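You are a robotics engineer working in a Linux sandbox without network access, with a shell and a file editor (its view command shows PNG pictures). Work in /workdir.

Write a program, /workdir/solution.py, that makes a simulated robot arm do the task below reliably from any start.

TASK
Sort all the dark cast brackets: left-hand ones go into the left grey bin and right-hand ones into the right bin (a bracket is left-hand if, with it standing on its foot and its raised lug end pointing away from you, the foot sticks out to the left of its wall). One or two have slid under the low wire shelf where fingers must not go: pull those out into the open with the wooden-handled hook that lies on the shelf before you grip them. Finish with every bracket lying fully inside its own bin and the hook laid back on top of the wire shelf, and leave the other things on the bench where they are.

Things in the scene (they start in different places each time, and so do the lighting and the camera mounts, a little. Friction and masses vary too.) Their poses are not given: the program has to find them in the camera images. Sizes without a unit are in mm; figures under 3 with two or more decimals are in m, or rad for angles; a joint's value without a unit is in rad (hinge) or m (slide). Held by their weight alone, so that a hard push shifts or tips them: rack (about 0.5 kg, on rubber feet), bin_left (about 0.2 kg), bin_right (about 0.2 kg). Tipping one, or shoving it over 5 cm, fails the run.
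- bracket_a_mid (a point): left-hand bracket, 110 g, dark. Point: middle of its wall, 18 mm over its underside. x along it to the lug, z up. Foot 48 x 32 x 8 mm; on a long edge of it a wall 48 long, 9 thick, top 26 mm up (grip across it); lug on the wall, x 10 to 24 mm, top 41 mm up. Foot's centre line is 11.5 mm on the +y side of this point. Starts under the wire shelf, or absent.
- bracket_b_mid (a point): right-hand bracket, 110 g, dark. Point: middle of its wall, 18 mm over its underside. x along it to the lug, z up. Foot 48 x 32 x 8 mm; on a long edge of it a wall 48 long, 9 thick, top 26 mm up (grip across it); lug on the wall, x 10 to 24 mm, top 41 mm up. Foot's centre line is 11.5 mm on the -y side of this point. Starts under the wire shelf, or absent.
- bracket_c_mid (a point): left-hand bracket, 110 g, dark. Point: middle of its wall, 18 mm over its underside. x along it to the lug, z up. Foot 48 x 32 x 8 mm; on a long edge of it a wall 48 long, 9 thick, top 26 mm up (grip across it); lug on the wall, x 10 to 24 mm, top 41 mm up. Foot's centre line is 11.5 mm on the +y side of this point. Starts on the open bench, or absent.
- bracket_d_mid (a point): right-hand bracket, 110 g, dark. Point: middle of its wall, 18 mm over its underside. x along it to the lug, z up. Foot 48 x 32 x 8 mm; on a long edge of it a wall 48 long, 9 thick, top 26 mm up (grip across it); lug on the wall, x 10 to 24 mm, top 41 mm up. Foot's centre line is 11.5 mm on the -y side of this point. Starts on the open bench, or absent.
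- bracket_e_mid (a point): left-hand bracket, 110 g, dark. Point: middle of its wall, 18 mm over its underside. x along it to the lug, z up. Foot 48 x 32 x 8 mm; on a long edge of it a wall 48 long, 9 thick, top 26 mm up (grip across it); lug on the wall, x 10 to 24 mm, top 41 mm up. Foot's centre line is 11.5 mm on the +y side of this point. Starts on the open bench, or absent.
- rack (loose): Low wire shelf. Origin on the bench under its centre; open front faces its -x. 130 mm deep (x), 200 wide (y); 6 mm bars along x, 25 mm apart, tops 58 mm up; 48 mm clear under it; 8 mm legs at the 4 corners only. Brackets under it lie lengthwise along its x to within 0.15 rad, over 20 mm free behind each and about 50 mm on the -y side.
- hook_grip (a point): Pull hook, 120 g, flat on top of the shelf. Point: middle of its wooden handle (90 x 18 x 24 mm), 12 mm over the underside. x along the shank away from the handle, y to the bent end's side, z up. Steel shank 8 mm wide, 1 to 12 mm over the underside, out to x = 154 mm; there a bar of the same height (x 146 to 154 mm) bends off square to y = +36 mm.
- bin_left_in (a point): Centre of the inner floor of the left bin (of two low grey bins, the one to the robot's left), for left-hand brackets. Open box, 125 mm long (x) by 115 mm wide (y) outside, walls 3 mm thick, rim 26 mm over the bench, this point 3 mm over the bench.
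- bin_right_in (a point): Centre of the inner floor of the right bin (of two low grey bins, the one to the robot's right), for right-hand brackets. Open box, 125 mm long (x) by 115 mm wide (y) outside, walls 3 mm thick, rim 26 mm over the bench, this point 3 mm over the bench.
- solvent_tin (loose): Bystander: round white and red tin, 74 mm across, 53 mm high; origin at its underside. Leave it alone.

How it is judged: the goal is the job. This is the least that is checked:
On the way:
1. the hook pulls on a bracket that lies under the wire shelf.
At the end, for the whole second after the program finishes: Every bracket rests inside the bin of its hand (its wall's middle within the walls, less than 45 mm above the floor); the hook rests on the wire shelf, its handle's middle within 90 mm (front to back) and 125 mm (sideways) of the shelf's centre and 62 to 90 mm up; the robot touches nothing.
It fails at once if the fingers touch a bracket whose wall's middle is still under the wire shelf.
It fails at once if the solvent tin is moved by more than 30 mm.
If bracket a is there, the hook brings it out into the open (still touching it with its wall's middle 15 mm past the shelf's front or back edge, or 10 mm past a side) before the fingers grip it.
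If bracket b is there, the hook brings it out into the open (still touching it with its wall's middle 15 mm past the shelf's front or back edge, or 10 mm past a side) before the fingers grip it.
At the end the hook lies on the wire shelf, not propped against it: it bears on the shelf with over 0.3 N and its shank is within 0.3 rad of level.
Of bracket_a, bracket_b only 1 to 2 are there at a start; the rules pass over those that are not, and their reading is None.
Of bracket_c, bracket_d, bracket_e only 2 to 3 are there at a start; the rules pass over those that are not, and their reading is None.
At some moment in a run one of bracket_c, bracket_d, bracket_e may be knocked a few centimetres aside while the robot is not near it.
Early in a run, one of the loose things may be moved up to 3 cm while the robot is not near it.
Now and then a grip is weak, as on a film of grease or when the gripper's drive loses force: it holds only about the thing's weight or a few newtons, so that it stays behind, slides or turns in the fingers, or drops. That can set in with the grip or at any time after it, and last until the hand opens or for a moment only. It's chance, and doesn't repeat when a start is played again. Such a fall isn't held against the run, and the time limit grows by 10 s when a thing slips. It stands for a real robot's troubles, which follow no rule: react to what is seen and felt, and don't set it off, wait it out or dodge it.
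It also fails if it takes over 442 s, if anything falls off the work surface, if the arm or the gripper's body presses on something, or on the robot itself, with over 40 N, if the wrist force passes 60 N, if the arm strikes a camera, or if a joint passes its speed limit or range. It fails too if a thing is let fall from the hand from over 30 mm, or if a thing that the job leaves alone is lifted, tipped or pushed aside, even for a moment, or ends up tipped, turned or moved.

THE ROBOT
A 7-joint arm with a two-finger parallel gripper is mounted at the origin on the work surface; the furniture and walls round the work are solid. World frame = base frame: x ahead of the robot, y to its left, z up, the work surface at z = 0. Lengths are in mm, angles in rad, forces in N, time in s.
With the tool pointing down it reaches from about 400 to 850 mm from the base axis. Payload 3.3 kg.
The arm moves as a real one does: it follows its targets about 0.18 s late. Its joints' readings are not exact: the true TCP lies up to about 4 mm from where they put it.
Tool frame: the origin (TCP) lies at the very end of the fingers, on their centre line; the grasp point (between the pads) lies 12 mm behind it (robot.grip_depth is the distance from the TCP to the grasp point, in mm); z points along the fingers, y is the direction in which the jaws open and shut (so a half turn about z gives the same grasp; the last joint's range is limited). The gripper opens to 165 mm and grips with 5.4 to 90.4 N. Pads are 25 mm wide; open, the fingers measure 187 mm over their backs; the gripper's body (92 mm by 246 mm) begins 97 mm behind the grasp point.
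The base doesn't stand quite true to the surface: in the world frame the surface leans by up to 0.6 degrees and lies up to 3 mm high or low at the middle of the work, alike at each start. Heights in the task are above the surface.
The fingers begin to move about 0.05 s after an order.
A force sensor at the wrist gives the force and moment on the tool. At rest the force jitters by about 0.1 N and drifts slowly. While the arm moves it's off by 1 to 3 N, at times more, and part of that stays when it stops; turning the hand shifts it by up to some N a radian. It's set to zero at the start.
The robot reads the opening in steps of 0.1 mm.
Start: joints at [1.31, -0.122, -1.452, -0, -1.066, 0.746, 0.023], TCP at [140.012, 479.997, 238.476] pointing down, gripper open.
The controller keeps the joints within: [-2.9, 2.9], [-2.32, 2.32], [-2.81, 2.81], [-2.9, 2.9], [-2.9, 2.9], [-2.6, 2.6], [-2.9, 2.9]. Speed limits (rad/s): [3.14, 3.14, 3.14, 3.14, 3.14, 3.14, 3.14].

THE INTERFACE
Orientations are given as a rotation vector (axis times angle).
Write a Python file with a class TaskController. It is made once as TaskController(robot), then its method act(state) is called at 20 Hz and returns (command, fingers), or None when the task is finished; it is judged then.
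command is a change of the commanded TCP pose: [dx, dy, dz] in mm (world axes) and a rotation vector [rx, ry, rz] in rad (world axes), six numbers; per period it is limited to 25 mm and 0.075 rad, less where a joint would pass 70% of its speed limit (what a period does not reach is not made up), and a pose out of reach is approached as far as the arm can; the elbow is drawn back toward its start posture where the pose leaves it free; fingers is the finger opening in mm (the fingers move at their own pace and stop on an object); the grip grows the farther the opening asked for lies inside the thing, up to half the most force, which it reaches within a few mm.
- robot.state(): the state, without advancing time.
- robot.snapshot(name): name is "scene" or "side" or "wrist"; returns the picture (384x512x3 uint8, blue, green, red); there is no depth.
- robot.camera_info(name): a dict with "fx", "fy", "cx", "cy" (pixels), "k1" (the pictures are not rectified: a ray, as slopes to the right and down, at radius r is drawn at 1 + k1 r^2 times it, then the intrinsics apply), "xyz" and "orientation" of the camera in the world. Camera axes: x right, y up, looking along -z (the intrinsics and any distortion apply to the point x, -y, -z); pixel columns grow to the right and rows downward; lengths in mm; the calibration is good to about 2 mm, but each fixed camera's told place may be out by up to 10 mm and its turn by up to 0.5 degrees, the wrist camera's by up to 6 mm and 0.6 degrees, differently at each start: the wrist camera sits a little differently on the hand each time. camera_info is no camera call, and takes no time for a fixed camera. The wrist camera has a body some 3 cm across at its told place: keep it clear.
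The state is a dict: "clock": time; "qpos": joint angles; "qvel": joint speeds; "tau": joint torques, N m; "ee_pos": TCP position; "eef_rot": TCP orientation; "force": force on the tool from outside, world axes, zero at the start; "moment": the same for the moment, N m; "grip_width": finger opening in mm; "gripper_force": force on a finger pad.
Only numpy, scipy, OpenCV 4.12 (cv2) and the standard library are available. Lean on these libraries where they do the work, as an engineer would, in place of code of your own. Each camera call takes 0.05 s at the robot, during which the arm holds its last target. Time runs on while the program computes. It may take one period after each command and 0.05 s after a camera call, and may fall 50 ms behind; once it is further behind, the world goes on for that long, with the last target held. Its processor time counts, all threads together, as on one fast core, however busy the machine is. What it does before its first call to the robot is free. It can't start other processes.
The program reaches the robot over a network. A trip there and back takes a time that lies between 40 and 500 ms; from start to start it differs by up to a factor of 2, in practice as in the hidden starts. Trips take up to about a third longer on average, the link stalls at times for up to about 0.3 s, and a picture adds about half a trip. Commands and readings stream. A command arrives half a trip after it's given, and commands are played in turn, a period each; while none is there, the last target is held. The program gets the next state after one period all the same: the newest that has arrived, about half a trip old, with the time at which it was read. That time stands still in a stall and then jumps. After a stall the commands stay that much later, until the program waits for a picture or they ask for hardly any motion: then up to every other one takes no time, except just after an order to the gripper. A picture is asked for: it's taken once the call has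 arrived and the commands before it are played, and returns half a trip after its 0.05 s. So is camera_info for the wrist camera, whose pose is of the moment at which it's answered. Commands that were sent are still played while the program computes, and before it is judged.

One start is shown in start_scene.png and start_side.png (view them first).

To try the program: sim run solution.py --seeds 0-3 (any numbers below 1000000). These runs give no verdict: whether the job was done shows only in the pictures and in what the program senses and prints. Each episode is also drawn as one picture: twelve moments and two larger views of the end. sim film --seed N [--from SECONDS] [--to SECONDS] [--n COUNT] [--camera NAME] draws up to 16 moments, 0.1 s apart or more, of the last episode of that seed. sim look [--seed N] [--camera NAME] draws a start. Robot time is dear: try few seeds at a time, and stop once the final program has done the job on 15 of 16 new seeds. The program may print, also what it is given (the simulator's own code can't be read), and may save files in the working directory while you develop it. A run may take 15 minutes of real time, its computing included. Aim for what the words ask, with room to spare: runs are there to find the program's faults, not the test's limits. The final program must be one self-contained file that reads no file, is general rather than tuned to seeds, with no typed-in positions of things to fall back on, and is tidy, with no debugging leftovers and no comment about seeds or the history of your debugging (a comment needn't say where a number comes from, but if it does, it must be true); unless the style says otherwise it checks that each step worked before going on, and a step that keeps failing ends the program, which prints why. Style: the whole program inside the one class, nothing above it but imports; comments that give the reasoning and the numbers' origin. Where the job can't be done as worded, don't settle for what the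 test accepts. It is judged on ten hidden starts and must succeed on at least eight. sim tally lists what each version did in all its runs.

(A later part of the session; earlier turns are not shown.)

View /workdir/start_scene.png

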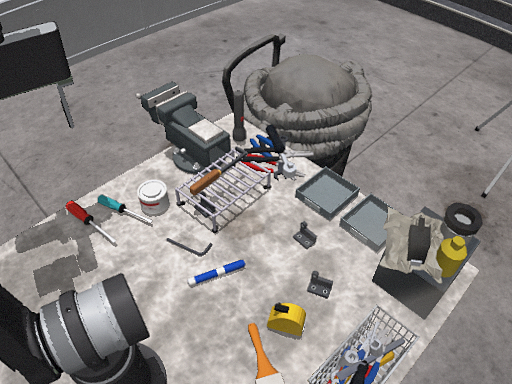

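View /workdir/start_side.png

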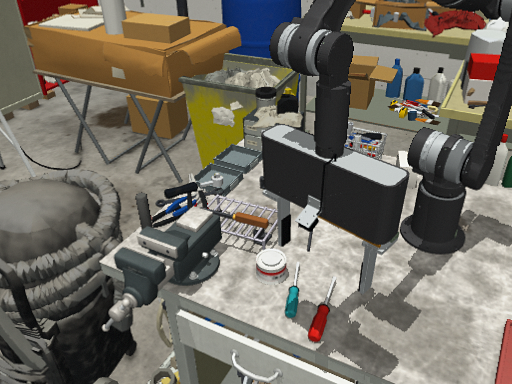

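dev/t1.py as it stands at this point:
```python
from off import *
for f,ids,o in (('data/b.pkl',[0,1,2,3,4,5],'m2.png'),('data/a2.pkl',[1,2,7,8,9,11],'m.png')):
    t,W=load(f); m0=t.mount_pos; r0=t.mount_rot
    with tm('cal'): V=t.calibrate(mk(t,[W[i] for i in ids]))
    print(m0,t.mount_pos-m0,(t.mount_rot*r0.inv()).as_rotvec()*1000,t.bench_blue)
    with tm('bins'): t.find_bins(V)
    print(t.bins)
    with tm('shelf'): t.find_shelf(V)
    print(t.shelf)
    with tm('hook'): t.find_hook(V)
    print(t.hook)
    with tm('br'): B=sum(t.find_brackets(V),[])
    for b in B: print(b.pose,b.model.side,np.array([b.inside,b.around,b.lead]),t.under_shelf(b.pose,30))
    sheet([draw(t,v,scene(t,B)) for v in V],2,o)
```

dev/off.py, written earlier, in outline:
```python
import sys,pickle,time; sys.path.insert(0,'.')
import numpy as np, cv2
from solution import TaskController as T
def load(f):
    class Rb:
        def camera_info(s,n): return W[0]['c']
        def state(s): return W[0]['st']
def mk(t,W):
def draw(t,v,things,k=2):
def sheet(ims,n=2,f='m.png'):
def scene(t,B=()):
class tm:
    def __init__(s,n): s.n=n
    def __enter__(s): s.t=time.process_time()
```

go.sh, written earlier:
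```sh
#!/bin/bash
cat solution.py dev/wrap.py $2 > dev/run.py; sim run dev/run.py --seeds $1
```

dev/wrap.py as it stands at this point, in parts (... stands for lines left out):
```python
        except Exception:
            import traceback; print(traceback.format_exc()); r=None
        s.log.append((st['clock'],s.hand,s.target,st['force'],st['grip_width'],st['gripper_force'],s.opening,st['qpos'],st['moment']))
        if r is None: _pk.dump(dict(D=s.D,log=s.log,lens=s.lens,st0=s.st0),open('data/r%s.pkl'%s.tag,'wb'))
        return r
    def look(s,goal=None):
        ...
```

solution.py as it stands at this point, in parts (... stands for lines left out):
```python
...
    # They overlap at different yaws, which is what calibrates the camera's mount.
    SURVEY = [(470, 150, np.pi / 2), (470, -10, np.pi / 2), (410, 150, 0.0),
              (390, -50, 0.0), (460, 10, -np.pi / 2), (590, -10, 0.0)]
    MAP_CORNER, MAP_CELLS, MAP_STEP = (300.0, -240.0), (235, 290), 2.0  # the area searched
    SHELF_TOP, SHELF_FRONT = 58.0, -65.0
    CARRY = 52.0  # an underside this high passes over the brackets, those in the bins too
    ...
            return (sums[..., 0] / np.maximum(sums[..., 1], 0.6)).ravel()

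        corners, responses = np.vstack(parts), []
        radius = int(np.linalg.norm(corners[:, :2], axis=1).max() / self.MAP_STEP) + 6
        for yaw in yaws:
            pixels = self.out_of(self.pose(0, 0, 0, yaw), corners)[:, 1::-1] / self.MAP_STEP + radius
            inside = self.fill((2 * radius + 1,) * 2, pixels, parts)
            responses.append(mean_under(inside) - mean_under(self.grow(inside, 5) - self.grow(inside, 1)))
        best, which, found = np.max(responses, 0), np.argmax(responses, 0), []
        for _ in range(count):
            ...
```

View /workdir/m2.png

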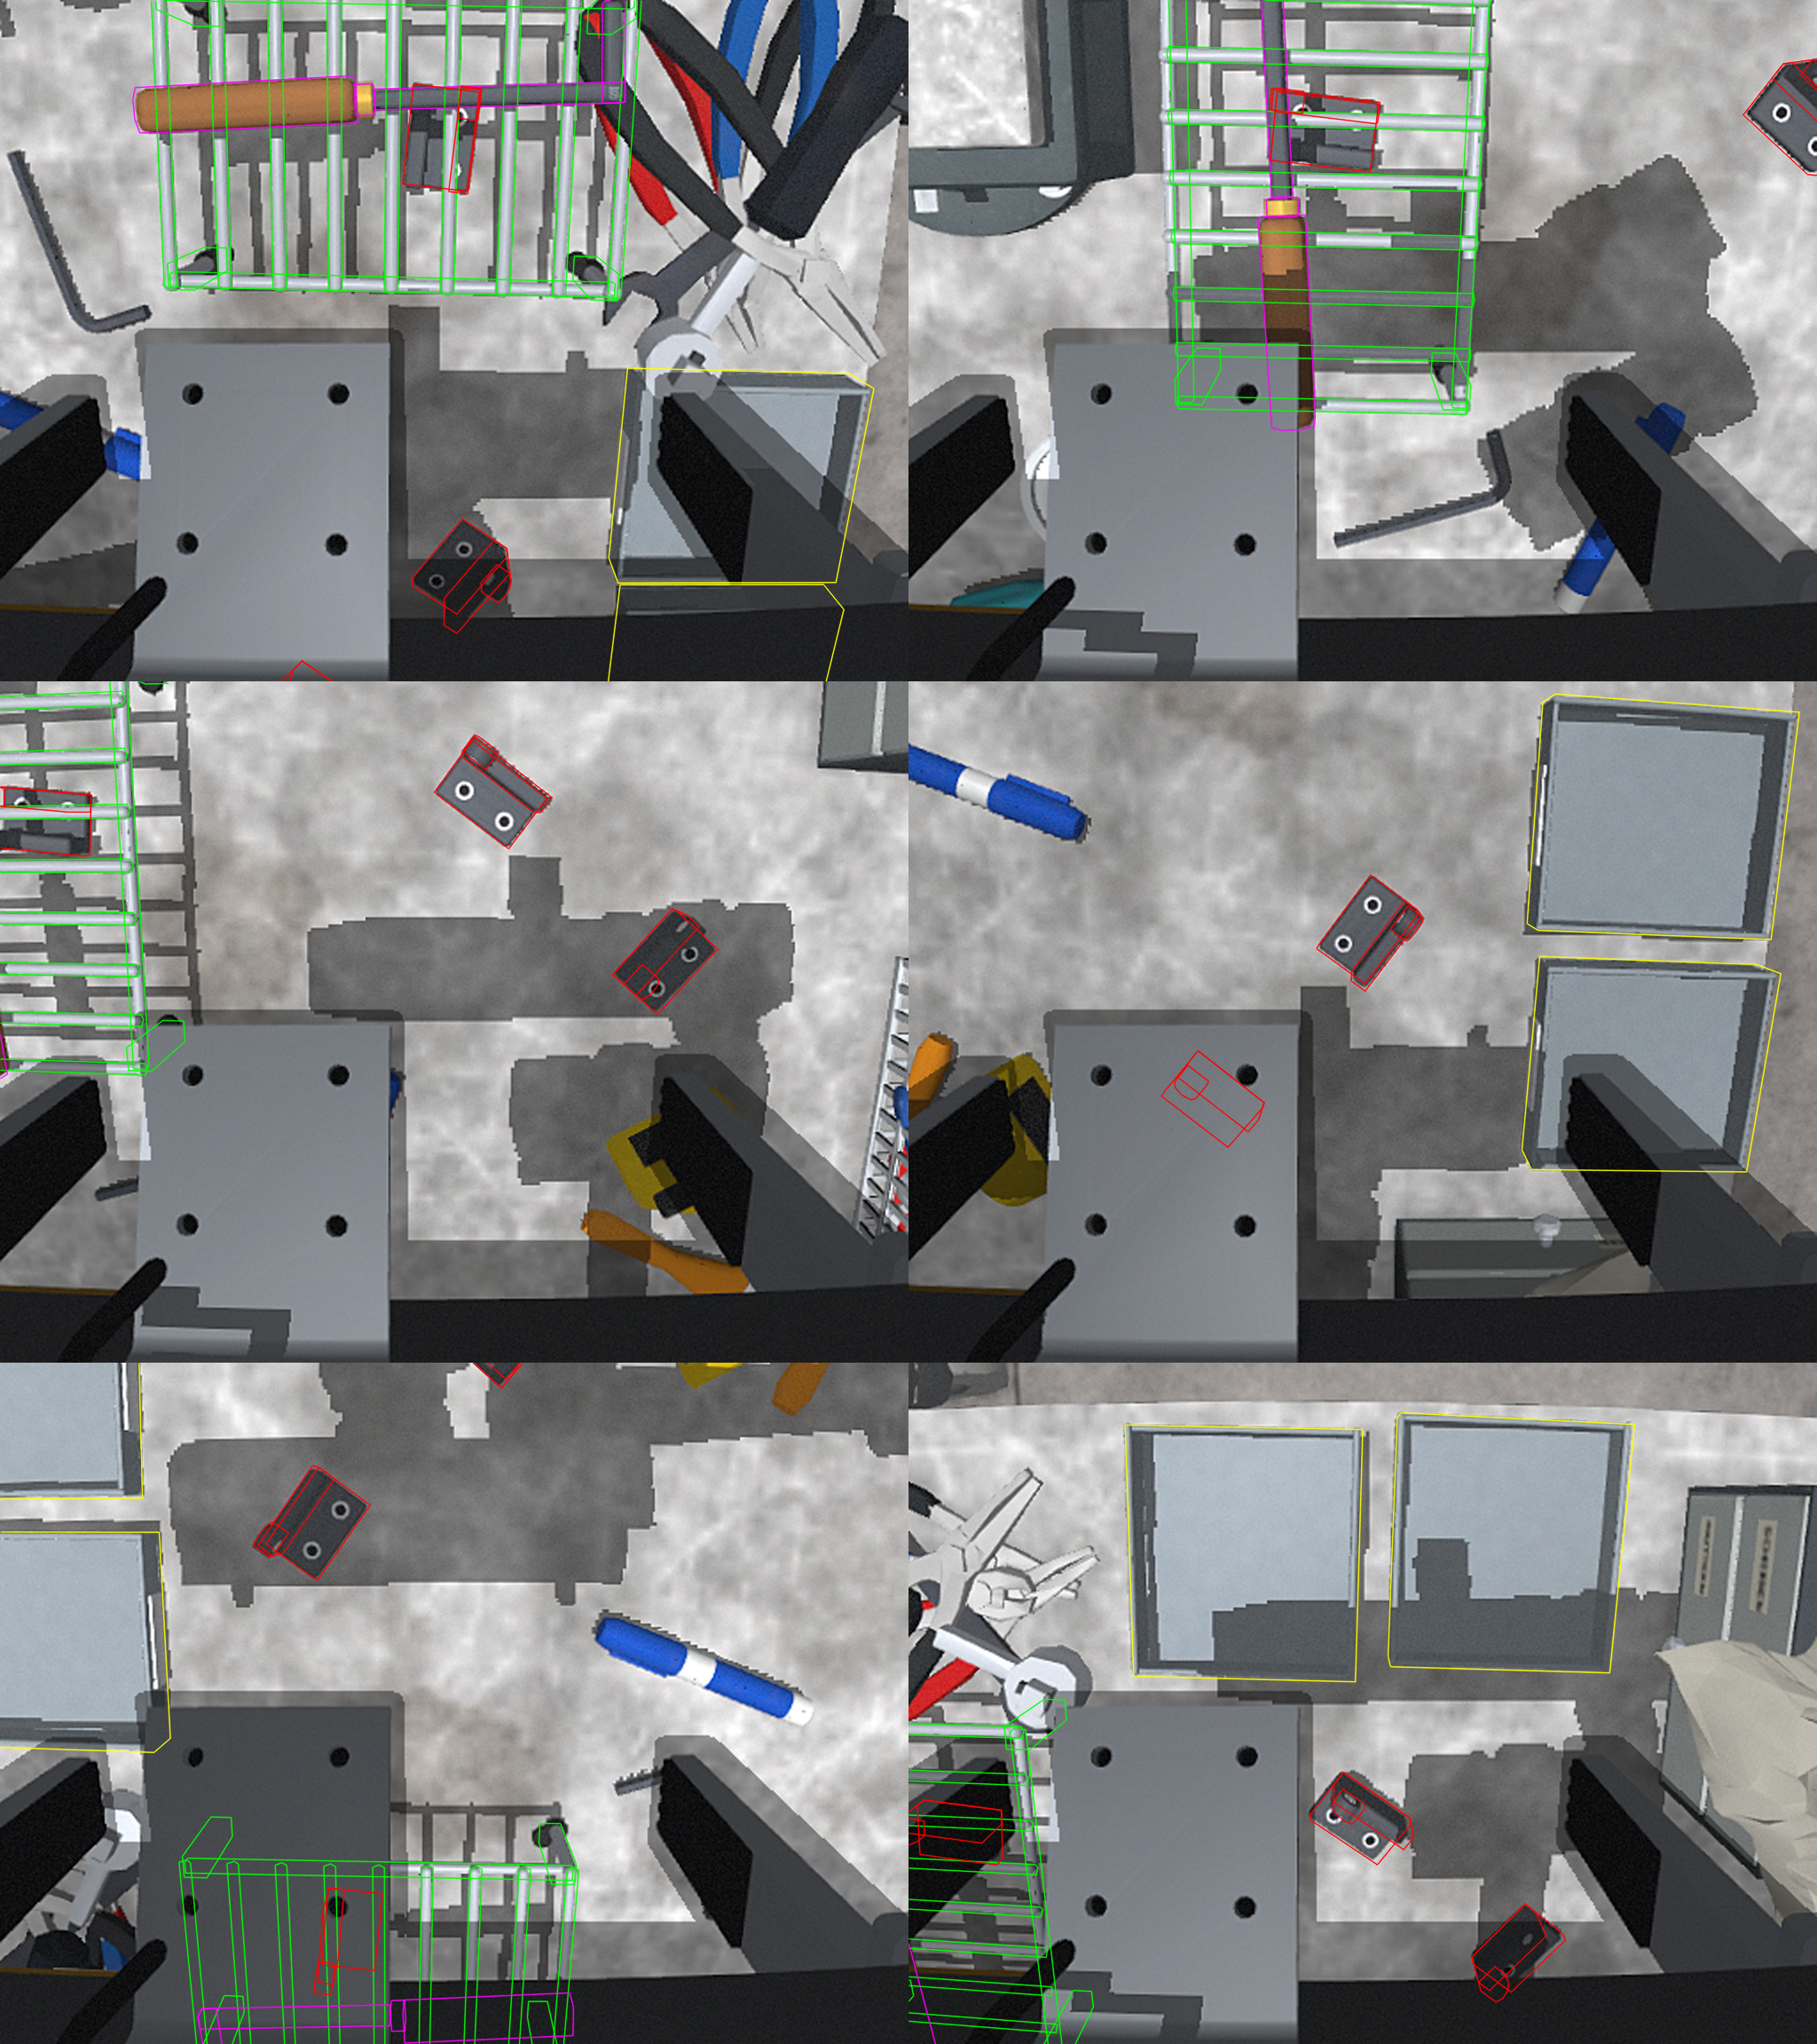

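```bash
cd /workdir; sed -i 's/(300.0, -240.0), (235, 290), 2.0/(300.0, -240.0), (157, 193), 3.0/; s/mean_under(self.grow(inside, 5) - self.grow(inside, 1))/mean_under(self.grow(inside, 4) - self.grow(inside, 1))/; s/self.MAP_STEP) + 6/self.MAP_STEP) + 5/' solution.py; python3 dev/t1.py; time dev/go.sh 2
```

```text
   [cal 0.96s]
[ 81.02 -23.43 208.71] [ 0.54  4.27 -3.59] [-7.12 -7.64 -1.32] -0.005422407295554876
   [bins 0.30s]
[array([647.85,  35.37,   0.  ,  -0.03,   0.  ,   0.  ]), array([652.14, -97.64,   0.  ,  -0.03,   0.  ,   0.  ])]
   [shelf 1.68s]
[467.4  212.67   0.     1.54   0.     0.  ]
   [hook 2.00s]
[409.6  228.1   70.     0.04   0.     0.  ]
   [br 1.16s]
[502.19 -24.89   0.     0.93   0.     0.  ] 0 [  0.7   -1.   217.91] False
[ 413.35 -116.78    0.     -0.7     0.      0.  ] 1 [ 0.61 -1.   44.57] False
[492.63 215.4    0.     1.45   0.     0.  ] 0 [ 0.84 -1.   15.12] True
   [cal 0.85s]
[ 81.02 -23.43 208.7 ] [ 4.1   1.04 -1.15] [7.88 0.09 7.32] -0.035845644772052765
   [bins 0.32s]
[array([658.36,  34.38,   0.  ,  -0.  ,   0.  ,   0.  ]), array([653.67, -97.89,   0.  ,   0.04,   0.  ,   0.  ])]
   [shelf 1.68s]
[461.87 214.97   0.     1.56   0.     0.  ]
   [hook 1.97s]
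[407.89 220.73  70.     6.06   0.     0.  ]
   [br 1.98s]
[ 407.22 -123.76    0.     -2.46    0.      0.  ] 0 [ 0.84 -1.   59.  ] False
[435.01  60.11   0.     0.09   0.     0.  ] 0 [  0.79  -1.   163.  ] False
[499.73 -23.32   0.     2.61   0.     0.  ] 1 [  0.8   -1.   275.32] False
[479.4  208.77   0.     1.6    0.     0.  ] 1 [ 0.76 -1.   63.73] True
[393.28 214.28   0.     1.5    0.     0.  ] 0 [ 0.78 -1.   22.41] True
seed 2: ran (291.62 s, 12.56 s of it while the program computed)
  peaks (forces smoothed over 0.04 s; joint_speed as a share of its limit): {'wrist_N': 6.1, 'joint_speed': 0.53}
  printed:
    tag 1382 [138.98773458 479.55344676 235.85583367]
    mount [ 4.2  2.1 -0.9] [ 5.7 -0.1  7.6]
      25.5 s    shelf [461.63 215.13   1.56]
      25.5 s    hook [407.57 220.29  70.     6.06   0.     0.  ]
      25.5 s  3 in the open, 2 under the shelf
      36.2 s  bracket at [435.  60.]: left-hand, standing (fit 0.81, lead 326)
      43.4 s    lower 13.0 -> 13.3
      44.4 s    closed w 8.8 f 45.2
      56.2 s    lower 15.0 -> 16.0
      60.2 s  1 in the left bin
      67.9 s  bracket at [381. -90.]: left-hand, standing (fit 0.82, lead 367)
      74.8 s    lower 13.0 -> 13.4
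      75.8 s    closed w 8.8 f 45.2
      88.3 s    lower 15.0 -> 16.0
      92.4 s  2 in the left bin
      99.7 s  bracket at [500. -22.]: right-hand, standing (fit 0.82, lead 264)
     107.0 s    lower 13.0 -> 13.3
     108.0 s    closed w 8.8 f 45.3
     119.8 s    lower 15.0 -> 16.0
     123.9 s  1 in the right bin
     133.6 s    shelf [461.92 214.58   1.56]
     133.6 s    hook [407.53 219.93  70.     6.07   0.     0.  ]
     133.6 s  2 under the shelf, hook on the shelf
     143.6 s    lower 63.0 -> 63.2
     144.6 s    closed w 17.8 f 45.2
     148.2 s  pulling out the bracket at [395. 214.]
     148.2 s    in shelf: [-27.8  54.2] [22.8 90.2] side 0 in 0.86 lead 40
     148.2 s    in shelf: [-30.9 -39.8] [18.4 -5.8] side 1 in 0.83 lead 45
     156.6 s    lower 4.0 -> 4.8
     164.5 s  pulling out the bracket at [479. 209.]
     164.5 s    in shelf: [-30.9 -39.8] [18.4 -5.8] side 1 in 0.83 lead 45
     172.3 s    lower 4.0 -> 4.8
     189.5 s    lower 62.0 -> 62.9
     199.2 s    shelf [461.65 214.45   1.56]
     199.2 s    hook [ 4.0434e+02  2.0285e+02  7.0000e+01 -1.0000e-02  0.0000e+00  0.0000e+00]
     199.2 s  0 under the shelf, hook on the shelf
     207.4 s  bracket at [475.  76.]: right-hand, standing (fit 0.81, lead 217)
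     214.5 s    lower 13.0 -> 13.3
     215.5 s    closed w 8.8 f 45.2
     229.1 s    lower 15.0 -> 16.1
     233.1 s  2 in the right bin
     247.1 s  bracket at [394.  77.]: left-hand, standing (fit 0.81, lead 191)
     256.0 s    lower 13.0 -> 13.4
     257.1 s    closed w 8.8 f 45.2
     271.8 s    lower 15.0 -> 16.2
     276.8 s  3 in the left bin
     288.4 s    shelf [461.86 215.54   1.56]
     288.4 s    hook [ 4.0455e+02  2.0316e+02  7.0000e+01 -1.0000e-02  0.0000e+00  0.0000e+00]
     288.4 s  0 in the open, 0 under the shelf
     288.4 s  done: 3 left-hand and 2 right-hand brackets sorted
seed 2 drawn, picture: /workdir/pics/film_4_2.png
1 run

real	6m40.786s
user	0m0.021s
sys	0m0.028s
```

View /workdir/pics/film_4_2.png

```bash
cd /workdir; cat >> dev/off.py <<'E'
def loadrun(tag):
    r=pickle.load(open('data/r%s.pkl'%tag,'rb'))
    class Rb:
        def camera_info(s,n): return r['lens']
        def state(s): return r['st0']
    t=T(Rb()); t.calibrate([t.make_view(d['im'],d['hand'],d['w']) for d in r['D'][:6]])
    V=[t.make_view(d['im'],d['hand'],d['w']) for d in r['D']]
    for v,d in zip(V,r['D']): v.t=d['t']; v.d=d
    return t,V,r
E
cat > dev/show.py <<'E'
from off import *
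t,V,r=loadrun(sys.argv[1]); a,b=float(sys.argv[2]),float(sys.argv[3])
sheet([cv2.putText(np.clip(v.image*1.4,0,255).astype(np.uint8),'%d: %.0f'%(i,v.t),(90,370),0,.8,(0,0,255),2) for i,v in enumerate(V) if a<=v.t<=b][:20],4)
E
python3 dev/show.py 1382 120 280; sim film --seed 2 --from 156 --to 182 --n 12 --camera wrist
```

View /workdir/m.png

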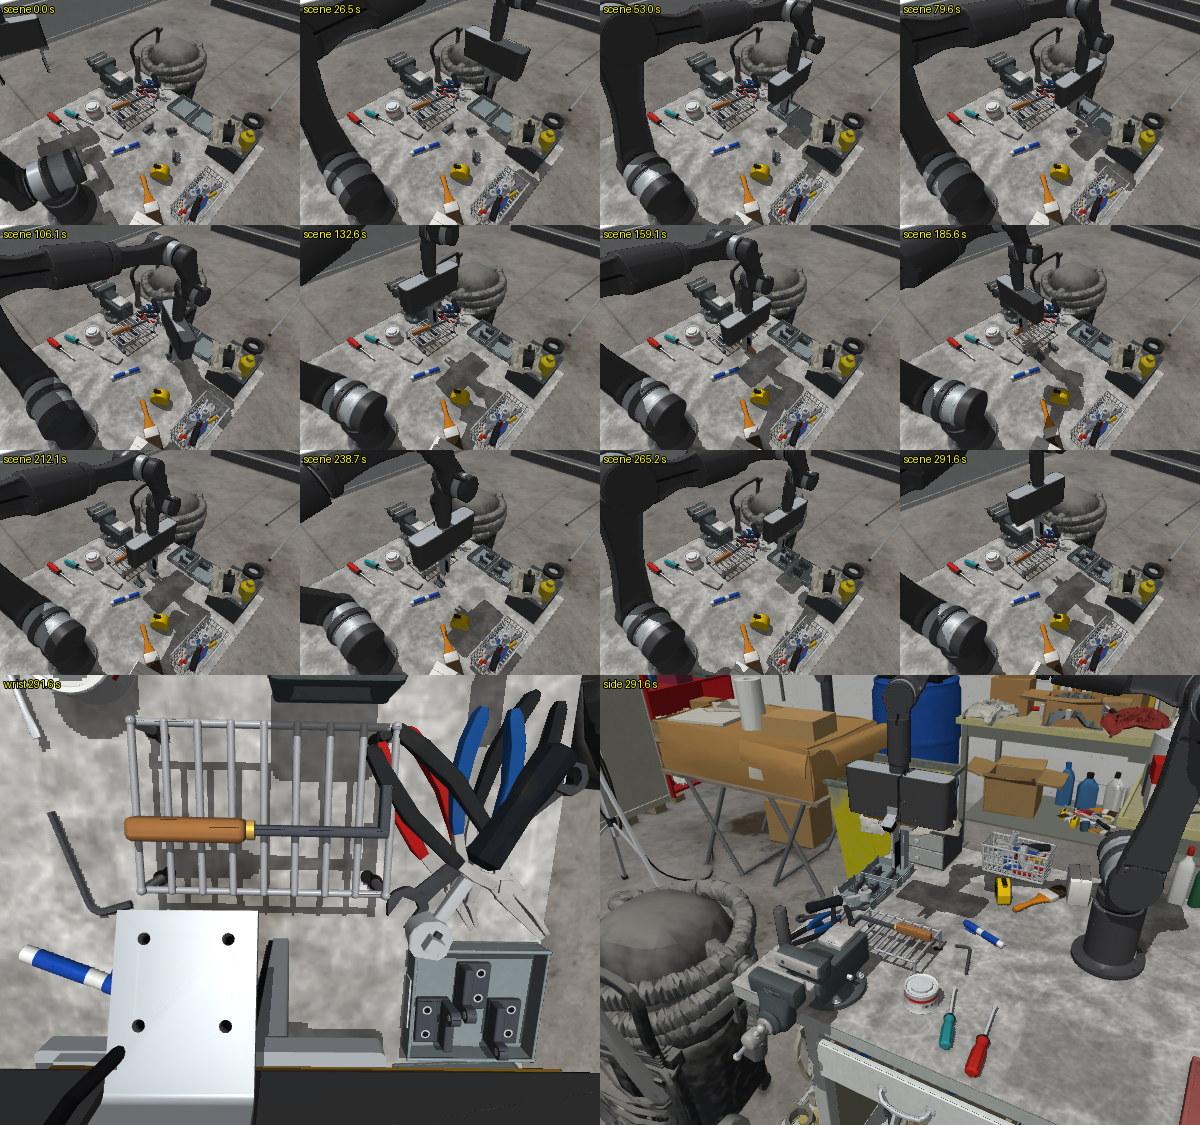

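```text
picture: /workdir/pics/part_0_2.png
```

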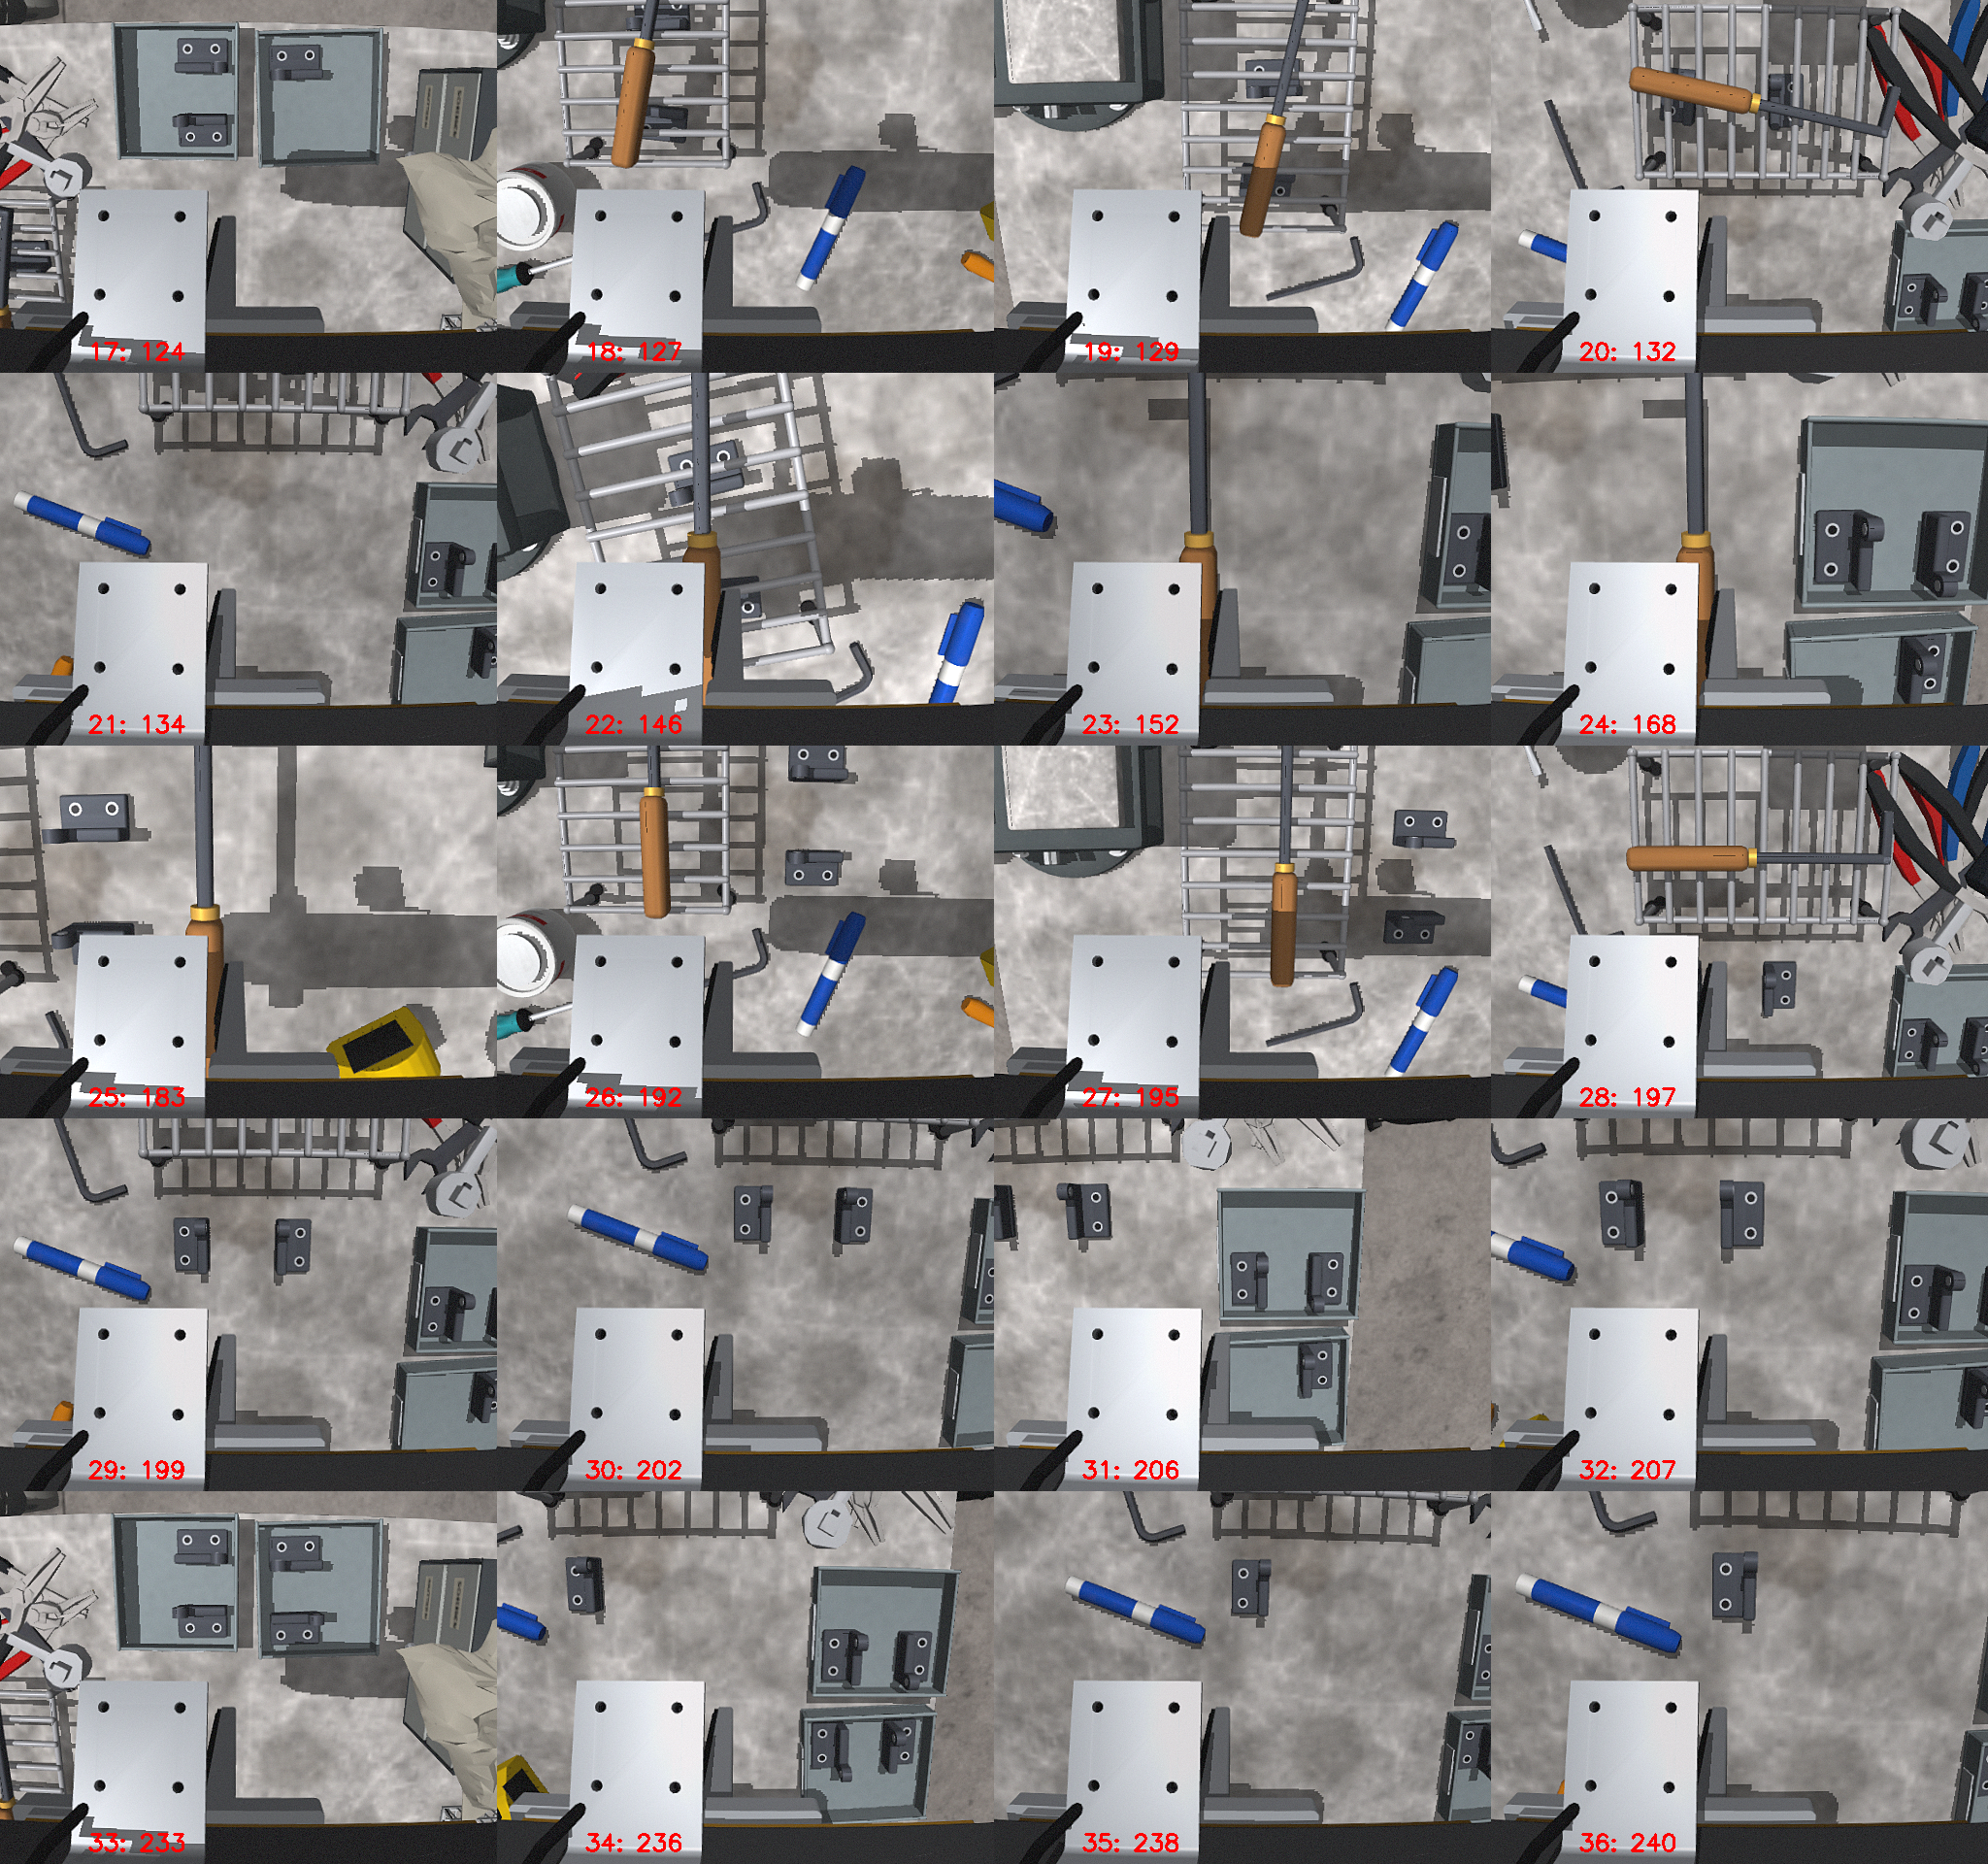

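View /workdir/pics/part_0_2.png

```bash
cd /workdir; python3 - <<'E'
import sys; sys.path.insert(0,'dev')
from off import *
t,V,r=loadrun('1382')
for i in (22,23,24,25):
    v=V[i]; score=t.hook_score([v]); seat=t.compose(v.hand,t.pose(*-t.HOOK_GRIP))
    print([t.refine(lambda sh:score(t.compose(seat,sh)),t.pose(0,0,0,0,d),[3,0,0,0,.05,0]) for d in (0,.2,.45)])
L=r['log']; T_=np.array([l[0] for l in L]); F=np.array([l[3] for l in L]); Q=np.array([l[7] for l in L]); M=np.array([l[8] for l in L])
print(Q.min(0),Q.max(0))
for l in L[::6]:
    if 43<l[0]<58 or 144<l[0]<166: print('%.1f'%l[0],l[1][:4],l[3],l[8]*1000,'%.1f %.1f'%(l[4],l[5]))
E
```

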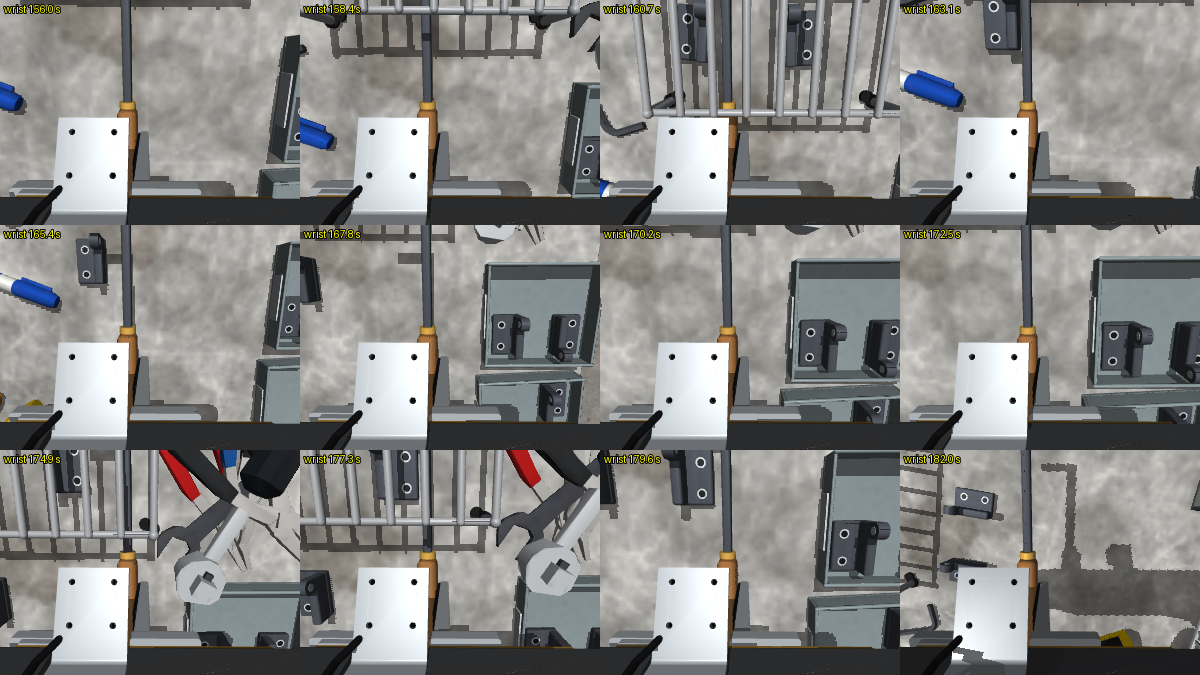

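```text
[(np.float64(3858.44189453125), array([-1.18,  0.  ,  0.  ,  0.  , -0.04,  0.  ])), (np.float64(3862.0390625), array([-0.95,  0.  ,  0.  ,  0.  , -0.03,  0.  ])), (np.float64(3871.73828125), array([-0.53,  0.  ,  0.  ,  0.  , -0.02,  0.  ]))]
[(np.float64(3516.217529296875), array([-0.7 ,  0.  ,  0.  ,  0.  , -0.05,  0.  ])), (np.float64(3535.9912109375), array([ 0.02,  0.  ,  0.  ,  0.  , -0.02,  0.  ])), (np.float64(3534.9287109375), array([ 0.01,  0.  ,  0.  ,  0.  , -0.03,  0.  ]))]
[(np.float64(3669.265380859375), array([-0.62,  0.  ,  0.  ,  0.  , -0.06,  0.  ])), (np.float64(3667.34423828125), array([-0.74,  0.  ,  0.  ,  0.  , -0.05,  0.  ])), (np.float64(3668.681640625), array([-0.2 ,  0.  ,  0.  ,  0.  , -0.05,  0.  ]))]
[(np.float64(3661.8173828125), array([-1.23,  0.  ,  0.  ,  0.  , -0.04,  0.  ])), (np.float64(3668.813720703125), array([-0.91,  0.  ,  0.  ,  0.  , -0.03,  0.  ])), (np.float64(3669.0947265625), array([ 0.07,  0.  ,  0.  ,  0.  , -0.03,  0.  ]))]
[-0.53 -0.53 -2.08 -0.   -1.2   0.38 -1.62] [ 1.31  0.39 -1.2   0.01 -0.79  0.75  1.77]
43.2 [432.49  53.32  14.82   0.08] [-0.35 -0.18  0.27] [-3.4  33.76  4.29] 25.0 0.0
43.5 [432.46  53.31  13.1    0.08] [-0.18 -0.16  0.11] [-7.57 35.41  8.13] 25.0 0.0
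43.8 [432.51  53.32  13.03   0.08] [-0.21 -0.06 -0.03] [ 3.7  39.72  0.33] 25.0 0.0
44.1 [432.51  53.33  13.02   0.08] [-0.24 -0.35  0.09] [-25.87  39.5   -4.31] 8.8 45.2
44.4 [432.51  53.33  13.02   0.08] [-0.27 -0.11  0.01] [-37.28  35.46  -3.09] 8.8 45.2
44.7 [432.51  53.33  13.01   0.08] [-0.13 -0.26  0.04] [-34.67  42.8    4.33] 8.8 45.2
45.0 [432.17  53.3   14.67   0.08] [ 0.34 -0.65 -4.55] [ -4.88 -47.    -2.  ] 8.8 45.2
45.3 [433.24  53.68  55.42   0.08] [-0.45  0.51 -0.11] [-8.77 13.72  6.95] 8.8 45.2
45.6 [431.86  54.54  64.42   0.08] [-0.34 -0.34 -1.22] [-8.22 39.83  4.34] 8.8 45.2
45.9 [432.22  53.6   64.83   0.08] [-0.4  -0.19 -1.47] [-17.86  47.53   4.54] 8.8 45.2
46.2 [432.35  53.19  64.99   0.08] [-0.27 -0.22 -1.43] [-11.53  39.13   3.64] 8.8 45.2
46.5 [433.57  52.78  65.85   0.09] [-0.74 -0.3  -1.41] [ 3.58 49.7   3.94] 8.8 45.2
46.8 [443.78  48.87  66.09   0.23] [-1.71 -1.18 -0.93] [-7.59 71.46  3.6 ] 8.8 45.2
47.1 [470.22  39.11  66.21   0.57] [-0.39  0.36 -2.57] [-7.14 47.59  4.53] 8.8 45.2
47.4 [500.23  28.09  66.27   0.95] [-0.31 -1.43 -0.97] [-19.09  23.27   5.01] 8.8 45.2
47.7 [528.45  17.68  66.25   1.32] [-0.28 -0.54 -0.05] [-24.58   7.09  -5.15] 8.8 45.2
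48.0 [547.38  10.9   66.24   1.54] [ 0.55 -0.74 -1.19] [-24.61  -4.44   7.71] 8.8 45.2
48.3 [559.81   9.64  65.81   1.57] [-1.58 -0.74 -0.91] [-31.49 132.35  -2.21] 8.8 45.2
48.6 [622.35  11.9   65.66   1.58] [ 1.14  1.75 -1.7 ] [ -15.55 -163.12   -7.37] 8.8 45.2
48.9 [634.25  11.39  65.02   1.57] [ 0.07  0.3  -1.28] [-10.32  10.2    1.3 ] 8.8 45.2
49.2 [634.62  10.95  65.19   1.57] [ 0.03  0.1  -1.15] [-15.8   16.83  -3.6 ] 8.8 45.2
49.5 [634.71  10.9   64.85   1.57] [ 0.19 -0.04 -1.18] [-15.44  35.48  -2.92] 8.8 45.2
49.8 [635.8   10.92  61.75   1.57] [ 0.2   0.37 -1.23] [-22.56  17.33  -5.66] 8.8 45.2
50.1 [635.29  10.89  60.28   1.57] [ 0.07 -0.07 -1.3 ] [-15.5   25.31   1.97] 8.8 45.2
50.4 [634.68  10.86  57.16   1.57] [ 0.04 -0.02 -1.13] [-18.41  26.72  -8.71] 8.8 45.2
50.7 [634.58  10.84  55.43   1.57] [ 0.14 -0.13 -1.18] [-19.27  20.93   0.6 ] 8.8 45.2
51.0 [634.5   10.83  53.26   1.57] [ 0.09 -0.1  -1.25] [-18.49  13.88  -4.35] 8.8 45.2
51.3 [634.8   10.83  50.59   1.57] [-0.05  0.14 -1.23] [-17.01  20.82   1.83] 8.8 45.2
51.6 [634.92  10.82  48.58   1.57] [-0.2  -0.05 -1.01] [-18.7   22.14  -3.36] 8.8 45.2
51.9 [634.86  10.81  45.61   1.57] [ 0.08  0.18 -1.27] [-14.25  28.78   0.01] 8.8 45.2
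52.2 [634.92  10.79  43.76   1.57] [ 0.01  0.25 -1.12] [-10.49  29.46  -5.36] 8.8 45.2
52.5 [634.86  10.78  41.1    1.57] [-0.06  0.06 -1.14] [-11.11  26.93  -1.18] 8.8 45.2
52.8 [634.9   10.77  38.88   1.57] [-0.29 -0.38 -1.21] [-11.3   26.65  -7.01] 8.8 45.2
53.1 [634.88  10.75  36.3    1.57] [ 0.21 -0.14 -1.09] [-16.58  27.43  -4.02] 8.8 45.2
53.4 [634.91  10.89  34.22   1.57] [ 0.28  0.33 -1.04] [-17.93  16.03  -7.78] 8.8 45.2
53.7 [634.87  10.93  31.66   1.57] [ 0.32  0.14 -1.35] [-11.51  21.55  -6.54] 8.8 45.2
54.0 [634.9   10.92  29.53   1.57] [ 0.03  0.17 -1.07] [-19.4   25.34  -5.84] 8.8 45.2
54.3 [634.89  10.91  27.13   1.57] [ 0.19 -0.28 -1.35] [-16.45  22.12  -7.02] 8.8 45.2
54.6 [634.88  10.89  24.84   1.57] [ 0.04  0.04 -1.05] [-14.59  28.04   7.14] 8.8 45.2
54.9 [634.89  10.88  22.54   1.57] [ 0.01 -0.04 -1.34] [-21.84  27.21  -3.8 ] 8.8 45.2
55.2 [634.88  10.86  20.13   1.57] [-0.05 -0.1  -1.09] [-22.08  21.53  -3.77] 8.8 45.2
55.5 [634.89  10.9   17.89   1.57] [ 0.17  0.12 -1.4 ] [-19.49  20.68   3.24] 8.8 45.2
55.8 [635.07  10.9   16.07   1.58] [-0.18  0.43  2.34] [ 79.35 163.11   0.87] 8.8 45.2
56.1 [635.27  10.89  16.04   1.58] [-1.23 -0.12  5.62] [ 29.79 348.1   15.12] 8.8 45.2
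56.4 [635.27  10.89  16.04   1.58] [-1.24 -0.07  5.78] [ 37.03 375.7   24.59] 8.8 45.2
56.7 [635.57  10.92  15.82   1.58] [-0.21  0.23  0.11] [ 8.07 21.03 -3.99] 11.7 0.0
57.0 [635.33  10.9   15.38   1.58] [-0.14 -0.01  0.13] [-6.02 39.98 -6.53] 17.0 0.0
57.3 [635.27  10.9   15.39   1.58] [ 0.34 -0.15 -0.01] [-9.27 15.2  -1.85] 17.0 0.0
57.6 [633.38  11.04  50.7    1.58] [ 0.48  0.13 -0.12] [-12.67  17.17  -2.3 ] 17.0 0.0
57.9 [637.1   11.37 123.73   1.58] [ 0.72 -0.88  1.97] [-5.58 10.05  2.91] 11.5 0.0
144.2 [415.36 218.21  63.02  -0.22] [-0.29 -0.13  0.03] [ 0.73 36.22  3.72] 27.2 0.0
144.4 [415.41 218.19  63.03  -0.21] [-0.43 -0.33  0.2 ] [ 0.8  80.02  4.84] 17.8 45.2
144.8 [415.42 218.2   63.03  -0.22] [-0.3  -0.08  0.12] [17.79 54.43  7.28] 17.8 45.2
145.1 [415.43 218.21  63.02  -0.22] [-0.52 -0.01  0.67] [ 9.08 88.59 12.59] 17.8 45.2
145.4 [413.43 217.    70.88  -0.22] [-1.48 -1.21 -0.16] [-63.5  194.18   7.28] 17.8 45.2
145.6 [415.29 218.02  82.51  -0.22] [ 0.2  -0.09 -0.09] [16.08 38.2   9.27] 17.8 45.2
146.6 [415.36 218.06  85.01  -0.22] [-0.12 -0.16 -1.31] [ 2.41 60.75 -1.65] 17.8 45.2
146.9 [415.36 218.06  85.07  -0.22] [-0.18 -0.08 -1.34] [ 4.49 47.66 -0.69] 17.8 45.2
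147.2 [415.97 206.5   86.55  -0.2 ] [ 0.32  1.34 -0.73] [59.15 61.78  3.44] 17.8 45.2
147.5 [410.11 172.03  85.76  -0.18] [-1.03  1.01 -2.07] [30.85 64.63  2.33] 17.8 45.2
147.8 [404.81 118.69  85.9   -0.13] [-0.27 -0.71 -2.13] [ 9.54 58.86  6.41] 17.8 45.2
148.1 [398.04  54.18  85.92  -0.07] [ 0.57  0.29 -1.15] [-14.29  63.28   9.34] 17.8 45.2
148.4 [393.58  12.93  85.9   -0.04] [-0.29 -0.52 -1.98] [-51.72  66.1   10.03] 17.8 45.2
148.7 [391.42  -8.17  85.54  -0.02] [-0.52 -0.58 -0.56] [-53.26  73.66  -7.31] 17.8 45.2
149.0 [392.86  -9.23  81.93   0.1 ] [ 0.47  0.66 -1.66] [-0.84 90.16 -5.71] 17.8 45.2
149.3 [402.07  -9.26  77.01   0.36] [-0.32  0.04 -1.53] [-14.95  59.71   3.02] 17.8 45.2
149.6 [415.15  -9.29  71.54   0.66] [ 0.12  0.09 -0.75] [-24.18  30.41  -3.08] 17.8 45.2
149.9 [426.16  -8.91  65.61   1.  ] [ 0.58  0.26 -0.77] [-27.77  39.91   2.21] 17.8 45.2
150.2 [438.82  -8.17  59.57   1.34] [ 0.74  0.3  -1.96] [-33.22  20.37   0.59] 17.8 45.2
151.2 [449.7   -7.71  56.93   1.56] [-0.08 -0.09 -1.47] [-40.28  23.16  -1.36] 17.8 45.2
152.2 [450.25  -8.18  56.98   1.56] [ 0.08  0.07 -1.42] [-37.47  29.09   3.84] 17.8 45.2
152.4 [450.42  -8.18  56.89   1.56] [-0.16 -0.06 -1.37] [-39.09  72.04   0.69] 17.8 45.2
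152.7 [452.31  -8.41  37.55   1.55] [ 0.74  0.12 -2.13] [-42.11  23.23  -2.95] 17.8 45.2
153.1 [450.31  -8.47  27.49   1.55] [ 0.14  0.29 -1.37] [-35.85  25.29  -9.59] 17.8 45.2
153.3 [450.34  -8.48  27.17   1.55] [ 0.22 -0.04 -1.13] [-46.45  36.62  -3.01] 17.8 45.2
153.7 [450.38  -8.49  24.67   1.55] [ 0.38  0.5  -1.24] [-33.76  21.94   1.7 ] 17.8 45.2
154.0 [450.25  -8.45  22.25   1.55] [ 0.22  0.07 -1.34] [-36.35  35.58  -3.51] 17.8 45.2
154.3 [450.33  -8.31  20.43   1.56] [ 0.27 -0.01 -1.  ] [-36.36  31.7   -1.74] 17.8 45.2
154.6 [450.19  -8.29  17.42   1.56] [ 0.08  0.1  -1.56] [-37.99  27.24  -2.54] 17.8 45.2
154.8 [450.35  -8.3   16.15   1.56] [ 0.01 -0.2  -1.  ] [-37.09  25.17  -7.37] 17.8 45.2
155.1 [450.2   -8.32  12.97   1.56] [ 0.11  0.31 -1.01] [-46.15  34.35  -5.26] 17.8 45.2
155.4 [450.35  -8.33  11.29   1.56] [-0.02  0.28 -1.01] [-39.14  37.59   0.67] 17.8 45.2
155.8 [450.23  -8.28   8.24   1.56] [ 0.09 -0.08 -1.43] [-37.71  32.21   0.83] 17.8 45.2
156.1 [450.32  -8.29   6.35   1.56] [-0.29  0.23 -1.  ] [-33.33  27.33   4.83] 17.8 45.2
156.4 [450.38  -8.31   4.8    1.55] [-0.89  0.15  3.38] [-107.74  275.26   -9.28] 17.8 45.2
156.6 [450.38  -8.31   4.78   1.55] [-1.42  0.24  5.91] [-93.17 418.41  -1.76] 17.8 45.2
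156.9 [450.39  -8.31   4.78   1.55] [-1.51  0.19  5.98] [-93.73 456.79   3.53] 17.8 45.2
157.2 [450.36  -8.31   4.87   1.55] [ 0.18 -0.05 -1.16] [-104.07   11.76   -5.41] 17.8 45.2
157.6 [449.79  -7.71  14.45   1.56] [ 0.02 -0.41 -1.15] [-52.06  17.73   0.02] 17.8 45.2
157.8 [450.25  -1.64  15.78   1.55] [ 0.16 -0.37 -1.46] [-49.23  35.85   2.12] 17.8 45.2
158.2 [450.7   16.09  16.43   1.55] [-0.05  0.47 -1.16] [-40.41  32.07   2.66] 17.8 45.2
158.4 [450.69  37.92  16.59   1.56] [ 0.07  0.53 -1.29] [-37.81  35.4   -0.23] 17.8 45.2
158.8 [451.3   61.36  16.08   1.56] [-0.11 -1.06 -1.85] [-40.44  28.9    1.26] 17.8 45.2
159.1 [451.47  85.06  15.99   1.56] [ 0.06  1.94 -1.57] [90.24 56.72  4.57] 17.8 45.2
159.3 [451.91 100.08  16.     1.56] [ 0.24  0.46 -1.15] [-25.28  29.82   0.63] 17.8 45.2
159.6 [452.07 107.51  16.01   1.56] [ 0.01  0.21 -1.16] [-17.65   9.25   1.5 ] 17.8 45.2
159.9 [445.65 108.48  16.72   1.55] [ 0.9  -0.14 -1.76] [-38.99  14.43  -1.55] 17.8 45.2
160.2 [421.67 109.16  16.22   1.56] [ 0.14 -0.01 -1.59] [-49.04  75.43  -1.01] 17.8 45.2
160.5 [417.55 109.63  11.77   1.56] [ 0.09  0.14 -0.74] [-49.51  43.25  -1.82] 17.8 45.2
160.9 [415.78 109.11   6.59   1.56] [-0.17  0.14 -1.29] [-44.34  38.73  -0.7 ] 17.8 45.2
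161.2 [413.35 108.44   6.72   1.56] [ 0.06  0.57 -1.17] [-5.74 33.98  3.39] 17.8 45.2
161.4 [413.01 101.23   7.     1.56] [-0.03  0.6  -1.44] [-24.99  28.33  -0.02] 17.8 45.2
161.7 [412.9   86.77   7.06   1.55] [-0.26  0.75 -0.87] [ 31.93  25.85 -10.45] 17.8 45.2
162.1 [413.12  66.42   7.03   1.55] [ 0.2   0.57 -1.65] [-11.13   4.47  -7.5 ] 17.8 45.2
162.3 [412.32  46.1    7.02   1.55] [ 0.87 -0.13 -1.62] [ 30.51  26.47 -13.39] 17.8 45.2
162.6 [411.4   22.75   7.     1.56] [-0.62  0.61 -0.93] [23.35 26.23 -3.58] 17.8 45.2
162.9 [411.34  -1.11   7.01   1.56] [-0.23 -0.07 -1.27] [ 15.39  29.2  -11.76] 17.8 45.2
163.2 [410.87 -18.86   7.07   1.55] [ 0.52 -0.09 -1.21] [ -7.58  26.49 -16.13] 17.8 45.2
163.5 [410.12 -30.21   6.93   1.56] [ 0.17  0.78 -0.78] [19.87 36.32 -4.99] 17.8 45.2
163.9 [409.95 -37.     6.26   1.55] [-0.2  -0.03 -1.32] [-4.51 51.36 -0.04] 17.8 45.2
164.2 [413.88 -32.99   6.89   1.55] [ 0.37 -0.01 -1.32] [-35.18  17.44  -1.41] 17.8 45.2
164.4 [415.36 -30.13  13.04   1.56] [ 0.27 -0.05 -1.67] [-31.68  24.94   3.23] 17.8 45.2
164.8 [415.11 -29.97  35.1    1.56] [-0.41  0.66 -0.93] [-31.9   31.36  -2.42] 17.8 45.2
165.1 [415.22 -30.36  53.17   1.56] [ 0.27 -0.2  -0.81] [-32.52  33.71   0.18] 17.8 45.2
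165.3 [423.48 -30.05  57.61   1.55] [-0.46 -0.89 -1.57] [-48.53 130.93   2.65] 17.8 45.2
165.6 [467.16 -23.78  57.85   1.55] [-1.51 -0.7  -1.73] [-31.8   46.3   -3.69] 17.8 45.2
166.0 [534.37  -9.65  57.1    1.55] [ 1.54  0.75 -1.23] [-35.43 -68.92  -2.61] 17.8 45.2
```

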